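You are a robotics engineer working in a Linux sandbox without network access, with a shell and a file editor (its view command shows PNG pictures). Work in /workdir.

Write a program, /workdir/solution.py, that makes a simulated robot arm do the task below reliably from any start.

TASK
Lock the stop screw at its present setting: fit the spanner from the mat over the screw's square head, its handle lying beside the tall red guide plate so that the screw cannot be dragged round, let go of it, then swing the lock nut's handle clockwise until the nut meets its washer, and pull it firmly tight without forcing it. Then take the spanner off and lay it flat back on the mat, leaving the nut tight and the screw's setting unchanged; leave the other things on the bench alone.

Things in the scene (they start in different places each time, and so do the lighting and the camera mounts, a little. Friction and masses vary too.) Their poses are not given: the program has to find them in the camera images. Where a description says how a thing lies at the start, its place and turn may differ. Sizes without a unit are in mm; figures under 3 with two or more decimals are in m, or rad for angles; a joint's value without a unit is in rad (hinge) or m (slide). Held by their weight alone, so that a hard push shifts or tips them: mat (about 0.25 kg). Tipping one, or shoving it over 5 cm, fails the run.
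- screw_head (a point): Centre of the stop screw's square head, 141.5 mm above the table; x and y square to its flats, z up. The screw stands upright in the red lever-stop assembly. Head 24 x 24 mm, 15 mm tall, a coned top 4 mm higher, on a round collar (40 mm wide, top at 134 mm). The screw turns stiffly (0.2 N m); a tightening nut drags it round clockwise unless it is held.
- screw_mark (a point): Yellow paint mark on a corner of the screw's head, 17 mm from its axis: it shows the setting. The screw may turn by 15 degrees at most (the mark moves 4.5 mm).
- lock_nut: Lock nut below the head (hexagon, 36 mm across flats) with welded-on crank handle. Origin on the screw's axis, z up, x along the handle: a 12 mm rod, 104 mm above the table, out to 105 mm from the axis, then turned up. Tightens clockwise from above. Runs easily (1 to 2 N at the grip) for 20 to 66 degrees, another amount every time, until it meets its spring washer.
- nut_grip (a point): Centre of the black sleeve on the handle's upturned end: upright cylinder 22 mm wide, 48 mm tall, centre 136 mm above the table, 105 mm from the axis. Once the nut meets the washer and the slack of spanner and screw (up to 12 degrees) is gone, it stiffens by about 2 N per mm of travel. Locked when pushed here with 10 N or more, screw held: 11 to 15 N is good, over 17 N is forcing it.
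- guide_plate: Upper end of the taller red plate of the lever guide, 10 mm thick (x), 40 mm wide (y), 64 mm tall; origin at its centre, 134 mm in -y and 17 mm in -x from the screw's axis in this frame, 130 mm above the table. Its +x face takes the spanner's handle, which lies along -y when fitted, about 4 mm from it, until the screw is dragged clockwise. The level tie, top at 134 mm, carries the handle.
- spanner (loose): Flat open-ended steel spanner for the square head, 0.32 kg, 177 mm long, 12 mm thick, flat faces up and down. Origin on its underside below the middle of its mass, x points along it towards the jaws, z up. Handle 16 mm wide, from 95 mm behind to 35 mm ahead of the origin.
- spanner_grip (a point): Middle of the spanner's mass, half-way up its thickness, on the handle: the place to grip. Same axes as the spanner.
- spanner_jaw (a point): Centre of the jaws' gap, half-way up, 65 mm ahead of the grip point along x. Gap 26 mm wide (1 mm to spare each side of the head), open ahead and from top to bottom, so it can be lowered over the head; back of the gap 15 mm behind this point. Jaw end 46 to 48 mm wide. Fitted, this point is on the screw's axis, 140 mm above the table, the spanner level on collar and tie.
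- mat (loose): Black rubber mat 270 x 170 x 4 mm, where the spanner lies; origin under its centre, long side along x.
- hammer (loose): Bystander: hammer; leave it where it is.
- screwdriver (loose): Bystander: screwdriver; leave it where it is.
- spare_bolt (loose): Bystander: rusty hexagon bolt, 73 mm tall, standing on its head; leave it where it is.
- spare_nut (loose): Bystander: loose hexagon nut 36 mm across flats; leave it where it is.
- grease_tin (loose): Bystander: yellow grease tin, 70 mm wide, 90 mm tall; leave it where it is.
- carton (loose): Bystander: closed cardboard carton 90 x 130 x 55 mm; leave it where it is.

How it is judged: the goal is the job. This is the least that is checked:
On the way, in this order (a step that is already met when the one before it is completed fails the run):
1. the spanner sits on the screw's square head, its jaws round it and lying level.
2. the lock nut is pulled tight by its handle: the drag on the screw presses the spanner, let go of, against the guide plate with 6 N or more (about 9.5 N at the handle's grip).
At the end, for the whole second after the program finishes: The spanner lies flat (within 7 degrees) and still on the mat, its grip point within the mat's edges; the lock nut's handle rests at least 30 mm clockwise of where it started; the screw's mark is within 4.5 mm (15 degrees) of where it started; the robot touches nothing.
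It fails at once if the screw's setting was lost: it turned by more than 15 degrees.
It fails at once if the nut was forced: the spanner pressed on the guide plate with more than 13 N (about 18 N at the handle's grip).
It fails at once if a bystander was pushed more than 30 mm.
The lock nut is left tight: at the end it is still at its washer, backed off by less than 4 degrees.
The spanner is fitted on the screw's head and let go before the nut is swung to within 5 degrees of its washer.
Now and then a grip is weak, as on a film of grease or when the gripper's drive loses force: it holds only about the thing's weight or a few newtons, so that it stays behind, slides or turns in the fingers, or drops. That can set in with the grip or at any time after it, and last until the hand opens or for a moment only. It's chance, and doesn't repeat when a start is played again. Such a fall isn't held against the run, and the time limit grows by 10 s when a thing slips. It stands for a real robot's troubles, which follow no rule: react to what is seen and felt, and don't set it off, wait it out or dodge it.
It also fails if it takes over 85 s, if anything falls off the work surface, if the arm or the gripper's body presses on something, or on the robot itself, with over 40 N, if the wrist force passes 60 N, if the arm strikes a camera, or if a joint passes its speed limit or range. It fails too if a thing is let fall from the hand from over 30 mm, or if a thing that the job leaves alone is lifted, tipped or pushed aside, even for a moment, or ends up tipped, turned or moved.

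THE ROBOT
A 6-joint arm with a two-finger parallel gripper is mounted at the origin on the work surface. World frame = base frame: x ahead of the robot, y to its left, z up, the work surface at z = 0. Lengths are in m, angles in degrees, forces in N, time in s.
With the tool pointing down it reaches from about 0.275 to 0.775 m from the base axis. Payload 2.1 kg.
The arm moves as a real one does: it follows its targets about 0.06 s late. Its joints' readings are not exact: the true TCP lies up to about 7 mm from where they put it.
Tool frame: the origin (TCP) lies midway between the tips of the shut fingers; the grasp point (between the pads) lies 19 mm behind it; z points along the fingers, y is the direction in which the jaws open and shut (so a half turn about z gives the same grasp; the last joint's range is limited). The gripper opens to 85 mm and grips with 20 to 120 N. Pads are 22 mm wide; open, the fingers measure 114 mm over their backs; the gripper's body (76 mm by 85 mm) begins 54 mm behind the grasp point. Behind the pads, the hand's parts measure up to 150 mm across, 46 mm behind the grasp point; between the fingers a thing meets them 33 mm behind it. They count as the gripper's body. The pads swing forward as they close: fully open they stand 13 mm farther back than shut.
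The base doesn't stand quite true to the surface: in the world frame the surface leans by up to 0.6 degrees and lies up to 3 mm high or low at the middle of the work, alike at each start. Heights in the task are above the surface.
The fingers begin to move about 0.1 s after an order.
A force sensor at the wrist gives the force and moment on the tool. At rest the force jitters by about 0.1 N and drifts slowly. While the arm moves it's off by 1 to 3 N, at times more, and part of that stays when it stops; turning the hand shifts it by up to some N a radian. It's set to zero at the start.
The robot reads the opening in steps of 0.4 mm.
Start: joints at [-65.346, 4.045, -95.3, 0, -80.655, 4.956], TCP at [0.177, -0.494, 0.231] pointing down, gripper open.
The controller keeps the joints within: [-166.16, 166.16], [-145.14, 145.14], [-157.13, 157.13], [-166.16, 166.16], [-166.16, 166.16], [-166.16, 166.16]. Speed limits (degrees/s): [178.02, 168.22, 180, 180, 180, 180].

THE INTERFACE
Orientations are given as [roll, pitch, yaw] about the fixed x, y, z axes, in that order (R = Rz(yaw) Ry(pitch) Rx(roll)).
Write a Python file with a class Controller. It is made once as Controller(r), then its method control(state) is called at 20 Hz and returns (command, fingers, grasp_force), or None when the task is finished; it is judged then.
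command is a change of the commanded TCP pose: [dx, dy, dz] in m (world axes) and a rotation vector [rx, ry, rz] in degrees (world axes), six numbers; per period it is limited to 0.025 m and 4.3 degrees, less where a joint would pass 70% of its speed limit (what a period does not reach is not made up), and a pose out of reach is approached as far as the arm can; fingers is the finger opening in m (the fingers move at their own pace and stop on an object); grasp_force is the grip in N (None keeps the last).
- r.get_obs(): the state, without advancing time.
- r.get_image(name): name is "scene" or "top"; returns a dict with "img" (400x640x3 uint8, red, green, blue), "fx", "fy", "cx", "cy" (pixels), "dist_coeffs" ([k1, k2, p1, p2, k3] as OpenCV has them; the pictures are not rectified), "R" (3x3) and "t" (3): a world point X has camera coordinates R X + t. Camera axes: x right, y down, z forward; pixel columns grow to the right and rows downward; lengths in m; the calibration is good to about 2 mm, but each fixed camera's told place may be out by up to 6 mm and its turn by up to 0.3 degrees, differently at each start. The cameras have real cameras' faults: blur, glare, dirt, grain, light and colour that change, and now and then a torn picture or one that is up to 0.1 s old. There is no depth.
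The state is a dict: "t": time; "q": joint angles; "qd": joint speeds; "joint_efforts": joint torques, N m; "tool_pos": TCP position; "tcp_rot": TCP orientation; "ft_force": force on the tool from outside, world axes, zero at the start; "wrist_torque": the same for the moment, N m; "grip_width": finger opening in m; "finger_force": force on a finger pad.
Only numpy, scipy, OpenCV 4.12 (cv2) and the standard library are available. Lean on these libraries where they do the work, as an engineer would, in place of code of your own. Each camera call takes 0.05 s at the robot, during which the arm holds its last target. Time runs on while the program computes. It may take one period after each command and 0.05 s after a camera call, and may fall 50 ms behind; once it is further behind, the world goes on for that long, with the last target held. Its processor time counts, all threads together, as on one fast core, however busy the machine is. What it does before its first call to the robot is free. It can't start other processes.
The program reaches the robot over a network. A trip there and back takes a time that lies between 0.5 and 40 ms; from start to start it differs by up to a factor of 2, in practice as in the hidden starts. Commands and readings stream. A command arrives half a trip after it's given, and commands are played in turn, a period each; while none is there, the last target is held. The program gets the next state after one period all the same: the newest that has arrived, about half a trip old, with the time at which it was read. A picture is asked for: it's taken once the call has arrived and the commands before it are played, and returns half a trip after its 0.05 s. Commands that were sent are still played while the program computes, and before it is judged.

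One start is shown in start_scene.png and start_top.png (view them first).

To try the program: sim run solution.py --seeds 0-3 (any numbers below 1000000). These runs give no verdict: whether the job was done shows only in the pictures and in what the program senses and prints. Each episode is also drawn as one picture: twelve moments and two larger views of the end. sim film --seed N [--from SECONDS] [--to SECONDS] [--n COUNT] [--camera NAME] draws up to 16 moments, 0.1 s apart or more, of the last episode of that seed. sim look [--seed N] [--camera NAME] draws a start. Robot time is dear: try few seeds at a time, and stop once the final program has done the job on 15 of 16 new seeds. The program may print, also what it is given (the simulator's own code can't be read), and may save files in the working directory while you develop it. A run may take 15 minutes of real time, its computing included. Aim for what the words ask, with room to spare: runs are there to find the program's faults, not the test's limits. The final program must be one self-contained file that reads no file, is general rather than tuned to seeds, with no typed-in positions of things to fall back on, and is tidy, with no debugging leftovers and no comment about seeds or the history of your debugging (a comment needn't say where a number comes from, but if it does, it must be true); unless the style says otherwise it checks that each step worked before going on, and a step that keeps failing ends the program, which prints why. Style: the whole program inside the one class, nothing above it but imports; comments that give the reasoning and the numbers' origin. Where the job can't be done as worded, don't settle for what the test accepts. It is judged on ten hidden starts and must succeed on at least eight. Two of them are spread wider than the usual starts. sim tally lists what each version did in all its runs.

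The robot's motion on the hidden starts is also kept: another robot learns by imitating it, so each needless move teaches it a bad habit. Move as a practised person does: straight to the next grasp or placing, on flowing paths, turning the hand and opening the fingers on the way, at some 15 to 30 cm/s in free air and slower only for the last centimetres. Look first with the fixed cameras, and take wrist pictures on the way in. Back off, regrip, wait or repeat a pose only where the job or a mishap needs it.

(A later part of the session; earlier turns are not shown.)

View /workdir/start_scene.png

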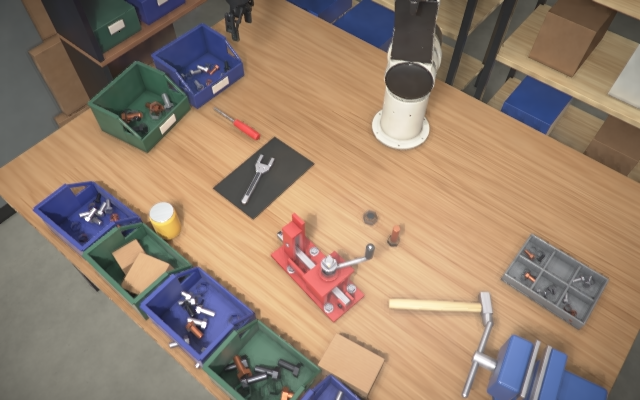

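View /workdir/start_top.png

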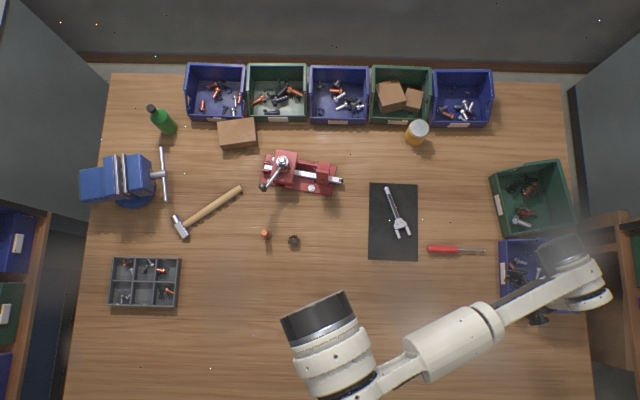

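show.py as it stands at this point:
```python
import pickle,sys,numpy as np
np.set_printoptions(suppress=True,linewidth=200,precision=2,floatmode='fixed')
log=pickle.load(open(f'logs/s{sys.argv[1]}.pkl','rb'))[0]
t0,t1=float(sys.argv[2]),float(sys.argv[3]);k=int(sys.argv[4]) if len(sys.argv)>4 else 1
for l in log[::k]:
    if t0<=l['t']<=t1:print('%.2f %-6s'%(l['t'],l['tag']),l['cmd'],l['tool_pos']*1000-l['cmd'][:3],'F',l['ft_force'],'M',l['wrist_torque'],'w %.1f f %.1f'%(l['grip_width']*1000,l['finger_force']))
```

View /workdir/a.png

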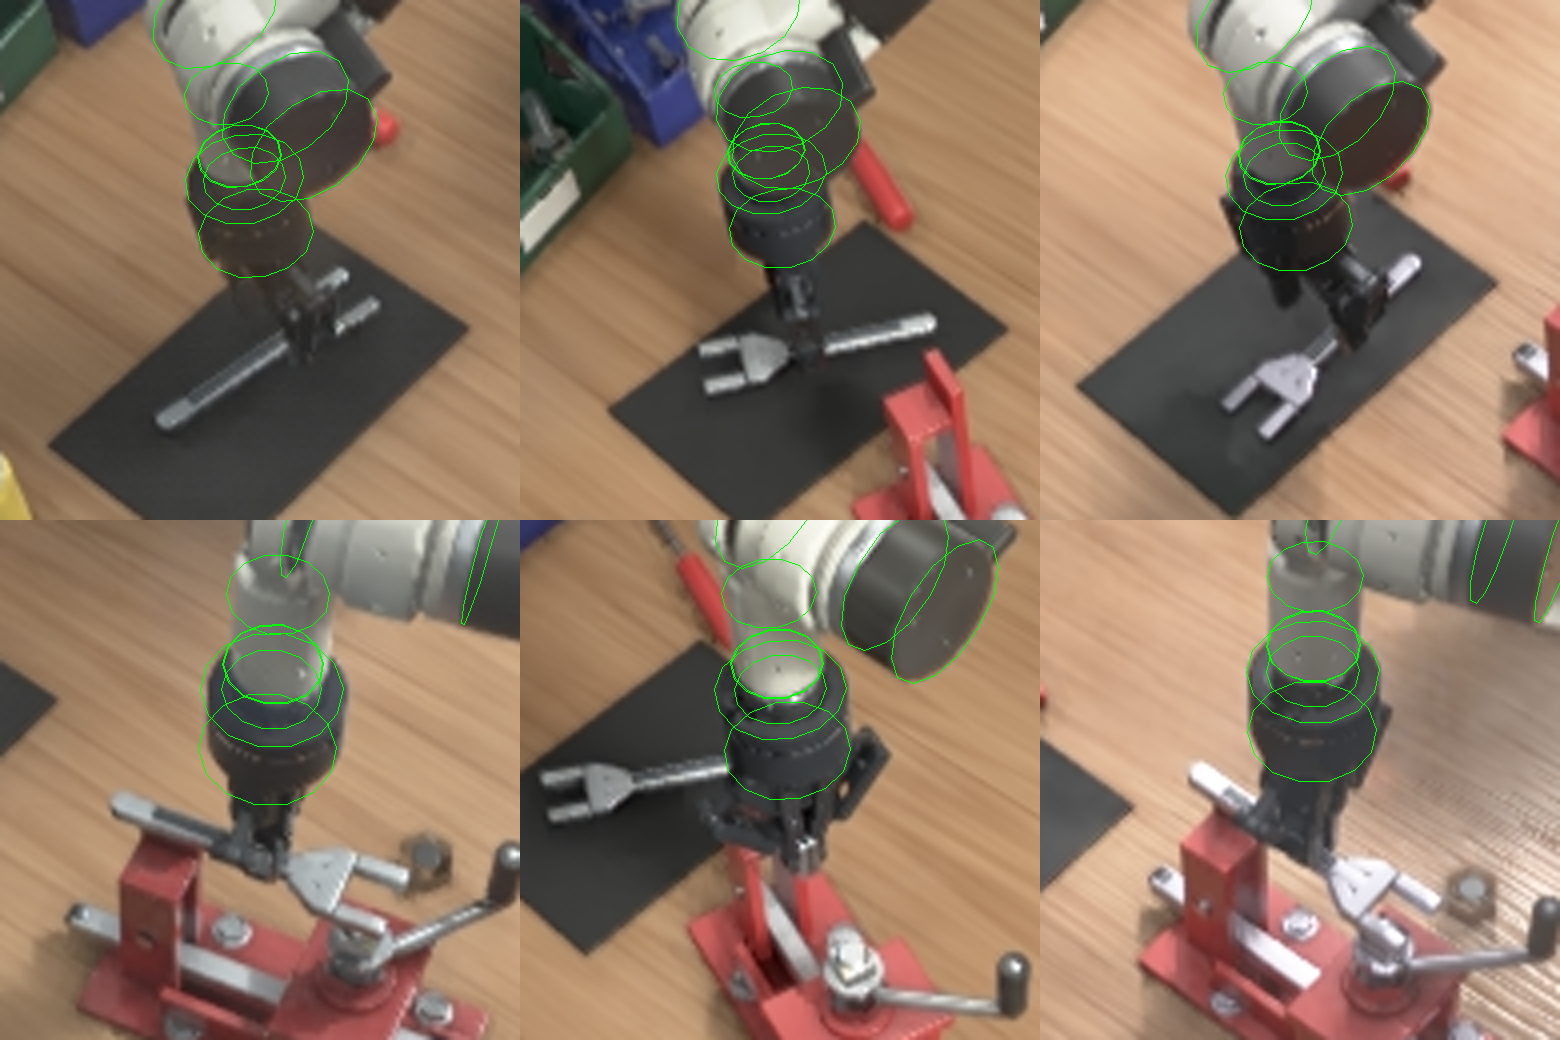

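```bash
cd /workdir; python3 show.py 4 4.9 8.2; python3 show.py 2 4.6 5.25;  python3 show.py 4 18 27 3
```

View /workdir/pics/film_25_1.png

```text
4.93 pick.move [ 539.69 -181.73   -1.60   -1.41] [ 0.06 -0.44  1.57] F [ 2.01  1.95 26.51] M [-0.06  0.32 -0.05] w 55.1 f 13.5
4.98 pick.move [ 539.69 -181.73    1.77   -1.41] [ 0.08 -0.44 -1.73] F [ 1.25  1.60 17.59] M [ 0.05  0.49 -0.06] w 55.1 f 8.9
5.03 pick.move [ 539.69 -181.73    4.56   -1.41] [-0.07 -0.39 -3.63] F [ 4.87 -1.77 -0.25] M [-0.06 -0.17  0.05] w 55.1 f 0.0
5.08 pick.move [ 539.69 -181.73    5.96   -1.41] [-0.55 -0.28 -3.07] F [ 4.78 -0.94 -0.13] M [-0.03 -0.14  0.05] w 49.3 f 0.0
5.13 pick   [ 539.69 -181.73    6.10   -1.41] [-0.53 -0.27 -1.23] F [ 4.67 -1.43  0.22] M [-0.06 -0.13  0.04] w 41.9 f 0.0
5.18 pick   [ 539.69 -181.73    6.10   -1.41] [-0.23 -0.34 -0.16] F [ 4.76 -1.73  0.03] M [-0.06 -0.14  0.05] w 34.1 f 0.0
5.23 pick   [ 539.69 -181.73    6.10   -1.41] [-0.23 -0.33  0.01] F [ 4.81 -1.83 -0.38] M [-0.04 -0.16  0.05] w 26.8 f 0.0
5.28 pick   [ 539.69 -181.73    6.10   -1.41] [-0.25 -0.52  0.09] F [ 4.40 -4.79  1.72] M [-0.48 -0.13  0.05] w 19.4 f 0.8
5.33 fit_span.carry.move [ 539.69 -181.73    6.10   -1.41] [-0.15 -0.57  0.52] F [ 1.85 -1.51 18.94] M [ 0.07  0.48 -0.00] w 12.8 f 93.9
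5.38 fit_span.carry.move [ 539.69 -181.72    7.97   -1.40] [-0.15 -0.55 -1.28] F [ 4.15 -3.31 -1.10] M [-0.36 -0.07  0.00] w 12.8 f 97.9
5.43 fit_span.carry.move [ 539.69 -181.71   11.72   -1.40] [-0.55 -0.25 -4.47] F [ 4.75 -1.62 -4.32] M [-0.07 -0.17  0.04] w 12.8 f 97.9
5.48 fit_span.carry.move [ 539.67 -181.65   17.35   -1.38] [-1.59  0.04 -7.71] F [ 4.67 -1.96 -4.86] M [-0.04 -0.10  0.06] w 12.8 f 97.9
5.53 fit_span.carry.move [ 539.63 -181.51   24.84   -1.33] [ -2.10   0.06 -10.22] F [ 4.45 -1.73 -5.22] M [-0.07 -0.09  0.06] w 12.8 f 97.9
5.58 fit_span.carry.move [ 539.55 -181.23   34.21   -1.23] [ -1.83  -0.15 -11.87] F [ 4.91 -1.20 -3.91] M [-0.07 -0.10  0.06] w 12.8 f 97.9
5.63 fit_span.carry.move [ 539.41 -180.72   45.43   -1.06] [ -1.26  -0.51 -13.17] F [ 5.14 -1.58 -3.86] M [-0.07 -0.12  0.05] w 12.8 f 97.9
5.68 fit_span.carry.move [ 539.17 -179.87   58.48   -0.76] [ -0.83  -0.96 -14.63] F [ 5.24 -1.96 -3.45] M [-0.08 -0.14  0.05] w 12.8 f 97.9
5.73 fit_span.carry.move [ 538.82 -178.60   72.34   -0.32] [ -0.55  -1.49 -15.38] F [ 5.56 -2.39 -3.02] M [-0.08 -0.12  0.04] w 12.8 f 97.9
5.78 fit_span.carry.move [ 538.34 -176.91   86.08    0.27] [ -0.18  -2.06 -14.96] F [ 4.66 -2.41 -2.42] M [-0.08 -0.14  0.05] w 12.8 f 97.9
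5.83 fit_span.carry.move [ 537.73 -174.72   99.65    1.04] [  0.35  -2.70 -14.08] F [ 4.65 -2.76 -2.82] M [-0.08 -0.12  0.06] w 12.8 f 97.9
5.88 fit_span.carry.move [ 536.96 -171.97  112.95    2.00] [  0.79  -3.39 -13.28] F [ 4.26 -2.69 -3.00] M [-0.09 -0.13  0.06] w 12.8 f 97.9
5.93 fit_span.carry.move [ 536.00 -168.54  125.86    3.19] [  1.08  -4.16 -12.63] F [ 4.84 -2.53 -3.36] M [-0.08 -0.13  0.05] w 12.8 f 97.8
5.98 fit_span.carry.move [ 534.82 -164.34  138.20    4.66] [  1.33  -5.02 -11.97] F [ 5.21 -2.80 -2.53] M [-0.10 -0.16  0.05] w 14.7 f 36.6
6.03 fit_span.carry.move [ 533.41 -159.28  149.69    6.42] [  1.65  -5.99 -11.05] F [ 5.39 -2.87 -1.84] M [-0.09 -0.16  0.06] w 15.1 f 21.4
6.08 fit_span.carry.move [ 531.73 -153.31  160.04    8.50] [ 1.89 -7.01 -9.91] F [ 4.89 -1.95 -2.26] M [-0.09 -0.13  0.06] w 10.9 f 97.8
6.13 fit_span.carry.move [ 529.81 -146.44  168.89   10.90] [ 2.25 -8.05 -8.28] F [ 5.60 -2.05 -3.31] M [-0.10 -0.15  0.05] w 10.9 f 98.1
6.18 fit_span.carry.move [ 527.67 -138.80  175.99   13.56] [ 2.96 -9.01 -5.88] F [ 5.33 -1.88 -2.30] M [-0.09 -0.15  0.07] w 10.9 f 98.1
6.23 fit_span.carry.move [ 525.36 -130.56  181.20   16.44] [ 3.63 -9.72 -3.32] F [ 5.90 -1.83 -2.08] M [-0.08 -0.17  0.08] w 10.5 f 98.1
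6.28 fit_span.carry.move [ 522.95 -121.95  184.56   19.44] [  3.90 -10.08  -1.06] F [ 5.10 -1.83 -1.97] M [-0.09 -0.16  0.04] w 10.5 f 98.1
6.33 fit_span.carry.move [ 520.48 -113.13  186.26   22.51] [  3.94 -10.19   0.81] F [ 5.18 -1.22 -2.30] M [-0.05 -0.19  0.05] w 10.5 f 98.1
6.38 fit_span.carry.move [ 517.99 -104.26  186.60   25.61] [  3.90 -10.11   2.28] F [ 7.04 -1.42 -2.55] M [-0.05 -0.18  0.08] w 10.5 f 98.1
6.43 fit_span.carry.move [515.50 -95.37 186.60  28.71] [ 3.76 -9.97  2.66] F [ 5.94 -1.04 -3.58] M [-0.04 -0.19  0.07] w 10.5 f 98.1
6.48 fit_span.carry.move [513.02 -86.49 186.60  31.80] [ 3.32 -9.82  2.32] F [ 6.05 -0.91 -2.97] M [-0.03 -0.18  0.08] w 10.5 f 98.1
6.53 fit_span.carry.move [510.53 -77.61 186.60  34.90] [ 2.90 -9.73  1.91] F [ 7.44 -0.47 -3.58] M [-0.02 -0.18  0.08] w 10.5 f 98.1
6.58 fit_span.carry.move [508.04 -68.73 186.60  38.00] [ 2.82 -9.70  1.69] F [ 6.69 -0.03 -3.46] M [-0.04 -0.19  0.08] w 10.5 f 98.1
6.63 fit_span.carry.move [505.55 -59.84 186.60  41.10] [ 2.83 -9.69  1.64] F [ 7.28 -0.27 -3.18] M [-0.04 -0.20  0.08] w 10.5 f 98.1
6.68 fit_span.carry.move [503.06 -50.96 186.60  44.19] [ 2.85 -9.70  1.66] F [ 6.73 -0.22 -3.16] M [-0.02 -0.20  0.08] w 10.5 f 98.1
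6.73 fit_span.carry.move [500.57 -42.08 186.60  47.29] [ 2.87 -9.70  1.69] F [ 6.98  1.42 -3.24] M [-0.03 -0.21  0.07] w 10.5 f 98.1
6.78 fit_span.carry.move [498.09 -33.20 186.60  50.39] [ 2.87 -9.69  1.70] F [ 7.30  0.33 -4.25] M [ 0.01 -0.22  0.10] w 10.5 f 98.1
6.83 fit_span.carry.move [495.60 -24.32 186.60  53.49] [ 2.86 -9.68  1.70] F [ 8.10  0.85 -3.28] M [-0.02 -0.23  0.09] w 10.5 f 98.1
6.88 fit_span.carry.move [493.11 -15.43 186.60  56.58] [ 2.87 -9.67  1.71] F [ 8.09  1.55 -2.90] M [ 0.01 -0.23  0.06] w 10.5 f 98.1
6.93 fit_span.carry.move [490.62  -6.55 186.60  59.68] [ 2.86 -9.67  1.70] F [ 8.94  2.12 -2.30] M [-0.02 -0.22  0.09] w 10.5 f 98.1
6.98 fit_span.carry.move [488.13   2.33 186.60  62.78] [ 2.88 -9.66  1.70] F [ 9.27  1.37 -2.75] M [ 0.03 -0.21  0.11] w 10.5 f 98.1
7.03 fit_span.carry.move [485.64  11.21 186.60  65.88] [ 2.89 -9.65  1.72] F [ 8.22  1.38 -3.00] M [ 0.01 -0.24  0.09] w 10.5 f 98.1
7.08 fit_span.carry.move [483.16  20.10 186.60  68.97] [ 2.91 -9.66  1.70] F [ 7.97  1.70 -3.79] M [ 0.03 -0.22  0.08] w 10.5 f 98.1
7.13 fit_span.carry.move [480.67  28.98 186.55  72.07] [ 2.92 -9.64  1.75] F [ 8.42  1.58 -3.47] M [ 0.03 -0.24  0.09] w 10.5 f 98.1
7.18 fit_span.carry.move [478.18  37.86 186.33  75.17] [ 2.94 -9.62  1.94] F [ 8.25  1.79 -2.92] M [ 0.04 -0.22  0.10] w 10.5 f 98.1
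7.23 fit_span.carry.move [475.92  45.92 185.93  77.98] [ 2.73 -8.86  2.18] F [ 7.69  2.08 -2.91] M [ 0.07 -0.22  0.11] w 10.5 f 98.1
7.28 fit_span.carry.move [473.93  53.05 185.35  80.47] [ 2.43 -7.65  2.44] F [ 8.50  3.04 -2.49] M [ 0.11 -0.23  0.09] w 10.5 f 98.1
7.33 fit_span.carry.move [472.20  59.22 184.59  82.62] [ 2.13 -6.40  2.71] F [ 8.56  3.63 -2.44] M [ 0.10 -0.24  0.11] w 10.5 f 98.1
7.38 fit_span.carry.move [470.73  64.45 183.63  84.44] [ 1.84 -5.23  2.94] F [ 7.63  3.00 -2.84] M [ 0.11 -0.23  0.11] w 10.5 f 98.1
7.43 fit_span.carry.move [469.53  68.73 182.47  85.93] [ 1.54 -4.15  3.13] F [ 7.74  3.80 -3.07] M [ 0.10 -0.22  0.09] w 10.5 f 98.1
7.48 fit_span.carry.move [468.61  72.02 181.10  87.08] [ 1.27 -3.06  3.36] F [ 7.63  3.50 -2.46] M [ 0.12 -0.21  0.10] w 10.5 f 98.1
7.53 fit_span.carry.move [467.97  74.30 179.48  87.88] [ 0.98 -1.98  3.54] F [ 7.86  3.99 -2.91] M [ 0.13 -0.22  0.09] w 10.5 f 98.1
7.58 fit_span.carry.move [467.66  75.42 177.74  88.27] [ 0.73 -0.83  3.77] F [ 7.56  3.85 -2.78] M [ 0.15 -0.22  0.09] w 10.5 f 98.1
7.63 fit_span.carry.move [467.61  75.61 176.63  88.33] [0.39 0.12 3.13] F [ 7.74  4.22 -3.00] M [ 0.11 -0.23  0.11] w 10.5 f 98.1
7.68 fit_span.wait [467.61  75.61 176.62  88.33] [0.11 0.20 1.58] F [ 8.18  3.22 -3.34] M [ 0.03 -0.27  0.10] w 10.5 f 98.1
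7.73 fit_span.wait [467.61  75.61 176.62  88.33] [-0.09  0.03  0.79] F [ 7.82  3.42 -3.25] M [ 0.08 -0.22  0.10] w 10.5 f 98.1
7.78 fit_span.wait [467.61  75.61 176.62  88.33] [-0.06 -0.15  0.53] F [ 7.99  3.40 -3.00] M [ 0.08 -0.24  0.09] w 10.5 f 98.1
7.83 fit_span.move [467.61  75.61 176.62  88.33] [-0.02 -0.28  0.45] F [ 8.08  3.40 -3.07] M [ 0.07 -0.27  0.09] w 10.5 f 98.1
8.04 fit_span.move [467.68  74.33 175.24  88.33] [0.09 0.84 1.70] F [ 7.84  3.88 -2.64] M [ 0.12 -0.21  0.10] w 10.5 f 98.1
8.09 fit_span.move [467.82  71.97 172.33  88.33] [0.45 2.47 3.81] F [ 7.92  3.88 -2.40] M [ 0.15 -0.25  0.10] w 10.5 f 98.1
8.14 fit_span.move [468.00  69.06 167.53  88.33] [0.70 3.44 6.13] F [ 7.94  3.63 -1.56] M [ 0.11 -0.24  0.11] w 10.5 f 98.2
8.19 fit_span.move [468.09  67.54 163.35  88.33] [0.68 2.12 5.87] F [ 8.13  2.55 -2.57] M [ 0.05 -0.28  0.09] w 10.5 f 98.1
4.63 pick   [ 450.37 -310.23    5.88  -37.27] [-0.25 -0.31  0.19] F [-2.93 -2.70  3.13] M [-0.70  0.55 -0.03] w 26.8 f 2.0
4.68 pick   [ 450.37 -310.23    5.88  -37.27] [-0.21 -0.34  0.23] F [-3.08 -3.01  3.03] M [-0.72  0.56 -0.02] w 19.4 f 2.1
4.73 fit_span.carry.move [ 450.37 -310.23    5.88  -37.27] [-0.17 -0.33  0.56] F [-3.21  3.15 23.62] M [ 0.41  0.72 -0.07] w 12.8 f 94.0
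4.78 fit_span.carry.move [ 450.37 -310.23    7.76  -37.27] [-0.18 -0.31 -1.21] F [-1.22  0.05 -0.01] M [-0.27  0.28 -0.05] w 12.8 f 97.9
4.83 fit_span.carry.move [ 450.37 -310.22   11.51  -37.26] [-0.41  0.04 -4.41] F [ 0.91  1.20 -4.14] M [-0.02 -0.01 -0.01] w 12.8 f 97.9
4.88 fit_span.carry.move [ 450.38 -310.18   17.13  -37.24] [-1.41  0.63 -7.70] F [ 0.37  1.07 -4.60] M [0.00 0.06 0.02] w 12.8 f 97.9
4.93 fit_span.carry.move [ 450.41 -310.08   24.63  -37.20] [ -1.97   0.86 -10.25] F [-0.37  1.25 -4.94] M [0.03 0.03 0.01] w 12.8 f 96.7
4.98 fit_span.carry.move [ 450.47 -309.88   34.00  -37.11] [ -1.85   0.57 -11.91] F [-0.12  0.80 -5.72] M [ 0.00  0.02 -0.01] w 12.8 f 91.6
5.03 fit_span.carry.move [ 450.59 -309.53   45.23  -36.95] [ -1.48   0.10 -13.24] F [-0.25  1.06 -4.75] M [-0.01 -0.00 -0.03] w 13.2 f 74.9
5.08 fit_span.carry.move [ 450.77 -308.93   58.31  -36.68] [ -1.29  -0.37 -14.73] F [ 0.45  0.97 -4.63] M [-0.01  0.00 -0.02] w 13.6 f 48.8
5.13 fit_span.carry.move [ 451.05 -308.03   72.21  -36.29] [ -1.20  -0.83 -15.41] F [-0.19  0.50 -0.99] M [-0.02  0.01 -0.02] w 8.9 f 0.0
5.18 fit_span.carry.move [ 451.42 -306.84   86.03  -35.75] [ -0.90  -1.41 -14.79] F [ 0.16  0.55 -0.99] M [-0.02  0.01  0.00] w 1.2 f 0.0
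5.23 fit_span.carry.move [ 451.90 -305.29   99.73  -35.06] [ -0.63  -2.05 -13.85] F [ 0.47  1.26 -0.54] M [-0.03  0.01  0.00] w 0.0 f 0.0
18.09 tighten [483.93 245.76 142.60  83.56] [-2.05  0.05 -0.12] F [-3.90  5.10  3.70] M [0.48 2.03 0.03] w 41.9 f 6.0
18.24 tighten.wait [484.72 245.67 142.60  83.12] [-2.13  0.07 -0.14] F [-4.54  5.06  3.58] M [0.47 2.15 0.04] w 41.9 f 6.4
18.39 tighten.wait [484.72 245.67 142.60  83.12] [-1.87  0.06 -0.18] F [-4.39  5.35  3.84] M [0.53 2.10 0.06] w 41.9 f 6.3
18.54 tighten [484.72 245.67 142.60  83.12] [-1.87  0.06 -0.17] F [-4.37  5.48  3.84] M [0.50 2.11 0.03] w 41.9 f 6.3
18.69 tighten [480.90 246.06 142.60  85.22] [ 0.66 -0.09 -0.16] F [-0.58  7.03  4.14] M [0.77 1.33 0.00] w 41.9 f 4.3
18.84 tighten [477.06 246.31 142.60  87.32] [ 1.34 -0.11  0.20] F [4.60 5.48 1.92] M [0.47 0.42 0.04] w 41.9 f 1.8
18.99 tighten [473.21 246.42 142.60  89.42] [ 1.96 -0.55  0.22] F [8.07 3.35 0.47] M [ 0.08 -0.26  0.10] w 41.9 f 0.0
19.14 take_off.move [469.36 246.39 142.60  91.52] [ 1.68 -0.44  0.19] F [8.09 3.62 0.02] M [ 0.13 -0.24  0.09] w 41.9 f 0.0
19.29 take_off.move [469.35 245.23 153.76  91.49] [-0.83  0.30 -6.63] F [ 8.00  3.50 -1.08] M [ 0.13 -0.22  0.11] w 41.9 f 0.0
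19.44 take_off.move [469.17 230.59 177.08  91.10] [-0.53  8.50 -9.41] F [ 6.64  5.12 -0.22] M [ 0.18 -0.23  0.10] w 41.9 f 0.0
19.59 take_off.move [468.73 192.84 191.90  90.09] [ 1.09 16.53 -1.48] F [7.58 3.60 1.40] M [ 0.16 -0.22  0.10] w 41.9 f 0.0
19.74 take_off.move [468.23 151.15 194.55  88.98] [ 1.31 15.48  2.70] F [ 7.05  3.01 -0.31] M [ 0.10 -0.22  0.08] w 41.9 f 0.0
19.89 take_off.move [467.74 109.71 189.61  87.88] [ 0.97 14.67  5.42] F [8.34 2.97 0.73] M [ 0.11 -0.24  0.10] w 41.9 f 0.0
20.04 take_off.move [467.37  78.22 172.95  87.04] [ 1.30  8.34 10.22] F [8.68 2.29 0.79] M [ 0.02 -0.24  0.10] w 41.9 f 0.0
20.19 take_off.move [467.25  67.85 152.83  86.76] [0.99 0.55 9.07] F [8.09 2.54 0.40] M [ 0.06 -0.27  0.10] w 41.9 f 0.0
20.34 take_off.move [467.23  66.86 142.94  86.73] [-0.22 -0.17  2.12] F [ 7.59  3.09 -0.13] M [ 0.09 -0.26  0.09] w 41.9 f 0.0
20.54 take_off.wait [467.23  66.86 142.44  86.73] [-0.09  0.25 -0.14] F [7.89 3.31 0.20] M [ 0.10 -0.24  0.08] w 41.9 f 0.0
20.69 take_off [467.23  66.86 142.44  86.73] [0.06 0.29 0.24] F [8.00 3.36 0.14] M [ 0.12 -0.24  0.11] w 24.1 f 0.0
20.84 take_off [467.23  66.86 142.44  86.73] [0.13 0.26 0.36] F [7.94 3.39 0.18] M [ 0.10 -0.25  0.10] w 21.0 f 0.0
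20.99 take_off [467.23  66.86 142.44  86.73] [1.05 0.19 0.45] F [13.11  3.40 -0.39] M [ 0.11 -1.23  0.06] w 18.2 f 2.6
21.14 take_off [467.23  66.86 142.44  86.73] [2.04 0.12 0.60] F [18.16  3.49 -0.93] M [ 0.12 -2.22  0.06] w 15.1 f 12.0
21.29 take_off.wait [467.23  66.86 142.44  86.73] [2.04 0.12 0.62] F [17.59  3.44 -0.38] M [ 0.12 -2.13  0.07] w 14.7 f 19.5
21.44 take_off.wait [467.23  66.86 142.44  86.73] [2.05 0.13 0.62] F [17.70  3.45 -0.48] M [ 0.12 -2.14  0.03] w 14.7 f 19.5
21.59 take_off.wait [467.23  66.86 142.44  86.73] [2.08 0.12 0.76] F [16.30  3.23  1.03] M [ 0.07 -1.88  0.05] w 13.2 f 48.8
21.74 take_off [467.23  66.86 143.44  86.73] [ 2.06  0.12 -0.22] F [17.77  3.63 -1.40] M [ 0.11 -2.19  0.04] w 13.2 f 48.7
21.89 take_off [467.23  66.86 146.44  86.73] [ 1.92  0.16 -1.99] F [ 23.05   6.56 -16.75] M [ 0.64 -3.19  0.05] w 12.8 f 48.7
22.04 take_off [467.23  66.86 149.44  86.73] [ 1.89  0.34 -2.19] F [ 23.49   8.40 -17.69] M [ 0.87 -3.23  0.06] w 12.8 f 48.7
22.19 take_off [467.23  66.86 152.44  86.73] [ 1.85  0.47 -2.29] F [ 23.73   9.33 -18.76] M [ 1.04 -3.26  0.08] w 12.8 f 48.7
22.34 take_off [467.23  66.86 155.44  86.73] [ 0.11 -0.42 -1.11] F [ 7.66  3.06 -0.19] M [ 0.09 -0.21  0.11] w 2.7 f 0.0
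22.49 take_off [467.23  66.86 158.44  86.73] [-0.12 -0.37 -1.19] F [7.87 3.56 0.07] M [ 0.09 -0.23  0.11] w 0.0 f 0.0
22.64 take_off [467.23  66.86 161.44  86.73] [ 0.01 -0.27 -0.95] F [ 7.92  3.39 -0.02] M [ 0.09 -0.25  0.09] w 0.0 f 0.0
22.79 take_off [467.23  66.86 164.44  86.73] [ 0.04 -0.22 -0.85] F [7.66 3.45 0.13] M [ 0.11 -0.23  0.10] w 0.0 f 0.0
22.94 take_off [467.23  66.86 167.44  86.73] [ 0.05 -0.20 -0.81] F [ 8.07  3.11 -0.26] M [ 0.08 -0.24  0.09] w 0.0 f 0.0
23.09 take_off [467.23  66.86 170.44  86.73] [ 0.04 -0.20 -0.80] F [7.69 3.29 0.05] M [ 0.10 -0.24  0.10] w 0.0 f 0.0
23.24 take_off [467.23  66.86 173.44  86.73] [ 0.05 -0.20 -0.78] F [7.78 3.37 0.20] M [ 0.09 -0.24  0.09] w 0.0 f 0.0
23.39 lay_down.carry.move [467.23  66.86 176.44  86.73] [ 0.05 -0.18 -0.77] F [ 7.84  3.12 -0.10] M [ 0.11 -0.24  0.09] w 0.0 f 0.0
23.54 lay_down.carry.move [468.73  61.28 182.82  84.93] [-1.21  3.86 -2.27] F [ 7.45  4.19 -0.42] M [ 0.15 -0.20  0.09] w 0.0 f 0.0
23.69 lay_down.carry.move [473.68  42.83 186.23  78.97] [-1.68  8.47  0.64] F [7.98 3.28 0.39] M [ 0.12 -0.24  0.09] w 0.0 f 0.0
23.84 lay_down.carry.move [481.00  15.59 186.60  70.17] [-2.19 10.19  1.79] F [8.49 2.58 0.64] M [ 0.08 -0.24  0.09] w 0.0 f 0.0
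23.99 lay_down.carry.move [488.46 -12.23 186.60  61.18] [-2.41  9.40  1.37] F [ 7.92  1.49 -0.27] M [ 0.05 -0.23  0.09] w 0.0 f 0.0
24.14 lay_down.carry.move [495.93 -40.06 186.60  52.19] [-2.45  9.31  1.37] F [8.75 1.21 0.19] M [ 0.02 -0.22  0.09] w 0.0 f 0.0
24.29 lay_down.carry.move [503.40 -67.88 186.60  43.20] [-2.35  9.30  1.38] F [ 7.17 -0.06  0.33] M [ 0.02 -0.20  0.08] w 0.0 f 0.0
24.44 lay_down.carry.move [510.87 -95.70 186.60  34.21] [-2.39  9.27  1.38] F [ 7.51 -0.17 -0.51] M [-0.01 -0.22  0.09] w 0.0 f 0.0
24.59 lay_down.carry.move [ 518.33 -123.50  185.59   25.23] [-2.35  9.23  2.24] F [ 6.15 -0.12 -0.43] M [-0.02 -0.20  0.07] w 0.0 f 0.0
24.74 lay_down.carry.move [ 525.62 -150.68  177.12   16.44] [-2.33  8.81  6.02] F [ 6.77 -1.04  0.17] M [-0.03 -0.19  0.06] w 0.0 f 0.0
24.89 lay_down.carry.move [ 532.18 -175.10  157.39    8.55] [-1.83  7.30 10.45] F [ 5.42 -2.13  0.75] M [-0.08 -0.17  0.05] w 0.0 f 0.0
25.04 lay_down.carry.move [ 537.11 -193.48  126.16    2.62] [-1.19  4.58 14.11] F [ 5.38 -3.34 -0.43] M [-0.09 -0.16  0.04] w 0.0 f 0.0
25.19 lay_down.carry.move [ 540.08 -204.54   87.77   -0.96] [ 0.15  1.75 16.52] F [ 5.05 -1.79  0.22] M [-0.09 -0.13  0.07] w 0.0 f 0.0
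25.34 lay_down.carry.move [ 541.39 -209.45   50.27   -2.54] [ 0.26 -0.07 13.91] F [ 4.98 -1.85 -1.24] M [-0.07 -0.13  0.06] w 0.0 f 0.0
25.49 lay_down.carry.move [ 541.73 -210.70   24.99   -2.95] [-0.06 -0.61  8.19] F [ 3.77 -2.15 -0.76] M [-0.06 -0.14  0.04] w 0.0 f 0.0
25.64 lay_down.carry.move [ 541.77 -210.85   12.71   -3.00] [ 0.02 -0.59  3.43] F [ 4.50 -1.89 -0.92] M [-0.06 -0.15  0.05] w 0.0 f 0.0
25.79 lay_down.touch [ 541.77 -210.86    9.82   -3.00] [ 0.28 -0.66  1.80] F [ 4.36 -1.88  0.10] M [-0.07 -0.13  0.05] w 0.0 f 0.0
25.94 lay_down.touch [ 541.77 -210.86    7.12   -3.00] [ 0.72 -0.66  2.50] F [ 4.60 -2.02  0.31] M [-0.06 -0.13  0.05] w 0.0 f 0.0
26.09 lay_down.touch [ 541.77 -210.86    4.42   -3.00] [ 0.28 -0.33  1.67] F [ 4.42 -1.96  0.14] M [-0.05 -0.13  0.05] w 0.0 f 0.0
26.24 lay_down.wait [ 541.77 -210.86    2.62   -3.00] [ 0.19 -0.27  1.46] F [-2.39  1.14 25.42] M [0.51 1.17 0.04] w 0.0 f 12.6
26.39 lay_down.move [ 541.77 -210.86    2.62   -3.00] [ 1.01 -0.37  1.74] F [ 3.70  2.11 20.94] M [ 0.63 -0.03  0.05] w 13.2 f 10.5
26.54 lay_down.move [ 541.77 -210.86   13.87   -3.00] [-0.61  0.51 -7.36] F [ 4.31 -1.91 -0.96] M [-0.08 -0.15  0.07] w 35.7 f 0.0
26.69 lay_down.move [ 541.77 -210.86   39.63   -3.00] [ -1.41   0.75 -11.55] F [ 5.37 -2.05 -0.15] M [-0.05 -0.13  0.06] w 41.9 f 0.0
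26.84 lay_down.move [ 541.77 -210.86   57.52   -3.00] [ 0.96 -0.02 -3.04] F [ 4.63 -1.93  0.70] M [-0.05 -0.14  0.03] w 41.9 f 0.0
26.99        [ 541.77 -210.86   62.62   -3.00] [0.58 0.01 0.62] F [ 4.26 -1.74  0.57] M [-0.06 -0.11  0.06] w 41.9 f 0.0
```

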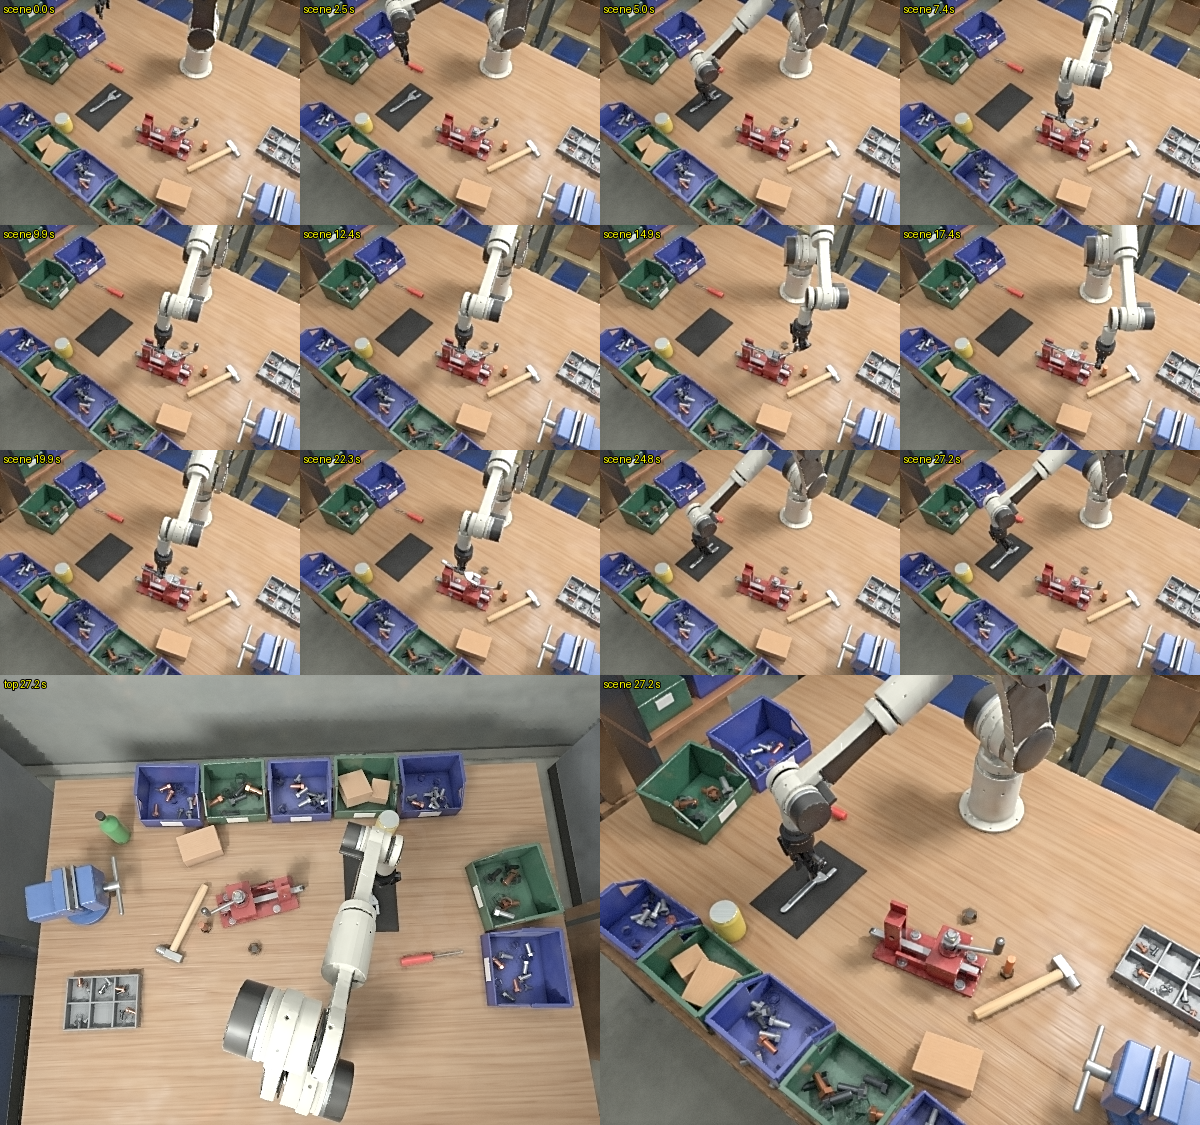

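```bash
cd /workdir; sim tally; sim film --seed 1 --from 20.5 --to 22.8 --n 6; sim film --seed 2 --from 4.7 --to 5.4 --n 6; python3 show.py 1 24.6 27.2 2
```

```text
version 1, cap.py: 4 runs, on seeds 0-3; peak wrist force 0 N, highest fall 0 mm, largest shift of a thing to be left alone 0 mm
version 2, cap.py: 12 runs, on seeds 4-15; peak wrist force 0 N, highest fall 0 mm, largest shift of a thing to be left alone 0 mm
version 3, probe.py: 3 runs, on seeds 0-2; peak wrist force 33 N, highest fall 0 mm, largest shift of a thing to be left alone 0 mm
version 4, dev.py: 6 runs, on seeds 1-4; peak wrist force 32 N, highest fall 10 mm, largest shift of a thing to be left alone 0 mm
The program as it stands hasn't run.
picture: /workdir/pics/part_0_1.png
picture: /workdir/pics/part_1_2.png
24.66 lay_down.carry.move [ 520.67 -228.62   15.76   -0.01] [ 0.99 -0.97  6.14] F [5.65 6.94 1.10] M [ 0.06 -0.24  0.05] w 14.0 f 50.8
24.76 lay_down.touch [ 520.67 -228.65   11.43    0.00] [ 1.12 -1.00  3.28] F [5.34 6.34 0.94] M [-0.12 -0.12  0.17] w 14.0 f 51.2
24.86 lay_down.touch [ 520.67 -228.65    9.63    0.00] [ 0.82 -0.82  2.41] F [4.39 7.23 2.39] M [ 0.15 -0.04  0.05] w 14.0 f 51.3
24.96 lay_down.touch [ 520.67 -228.65    7.83    0.00] [ 1.01 -0.84  2.85] F [4.71 7.73 2.39] M [ 0.22 -0.07  0.03] w 14.0 f 51.4
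25.06 lay_down.wait [ 520.67 -228.65    6.93    0.00] [ 1.30 -0.82  3.43] F [-1.10 10.79 30.44] M [0.91 0.89 0.32] w 14.0 f 54.9
25.16 lay_down.wait [ 520.67 -228.65    6.93    0.00] [ 1.60 -0.87  2.77] F [2.80 6.53 0.96] M [ 0.01 -0.05  0.11] w 19.8 f 0.0
25.26 lay_down.move [ 520.67 -228.65    8.80    0.00] [ 0.41 -0.46 -0.66] F [ 2.30  6.59 -0.18] M [ 0.01 -0.02  0.12] w 34.5 f 0.0
25.36 lay_down.move [ 520.67 -228.65   18.18    0.00] [-1.44  0.17 -7.44] F [ 2.11  6.86 -1.24] M [ 0.04 -0.00  0.10] w 41.9 f 0.0
25.46 lay_down.move [ 520.67 -228.65   35.05    0.00] [ -1.86   0.37 -11.85] F [ 2.00  6.53 -1.16] M [ 0.04 -0.00  0.11] w 41.9 f 0.0
25.56 lay_down.move [ 520.67 -228.65   51.36    0.00] [-0.38 -0.15 -8.17] F [2.40 6.55 0.12] M [0.01 0.00 0.12] w 41.9 f 0.0
25.66 lay_down.move [ 520.67 -228.65   61.83    0.00] [ 0.86 -0.58 -2.83] F [2.37 6.55 0.71] M [ 0.03 -0.01  0.12] w 41.9 f 0.0
25.76 lay_down.move [ 520.67 -228.65   66.61    0.00] [ 0.72 -0.51 -0.18] F [2.18 6.64 0.44] M [0.02 0.00 0.13] w 41.9 f 0.0
```

View /workdir/pics/part_0_1.png

View /workdir/pics/part_1_2.png

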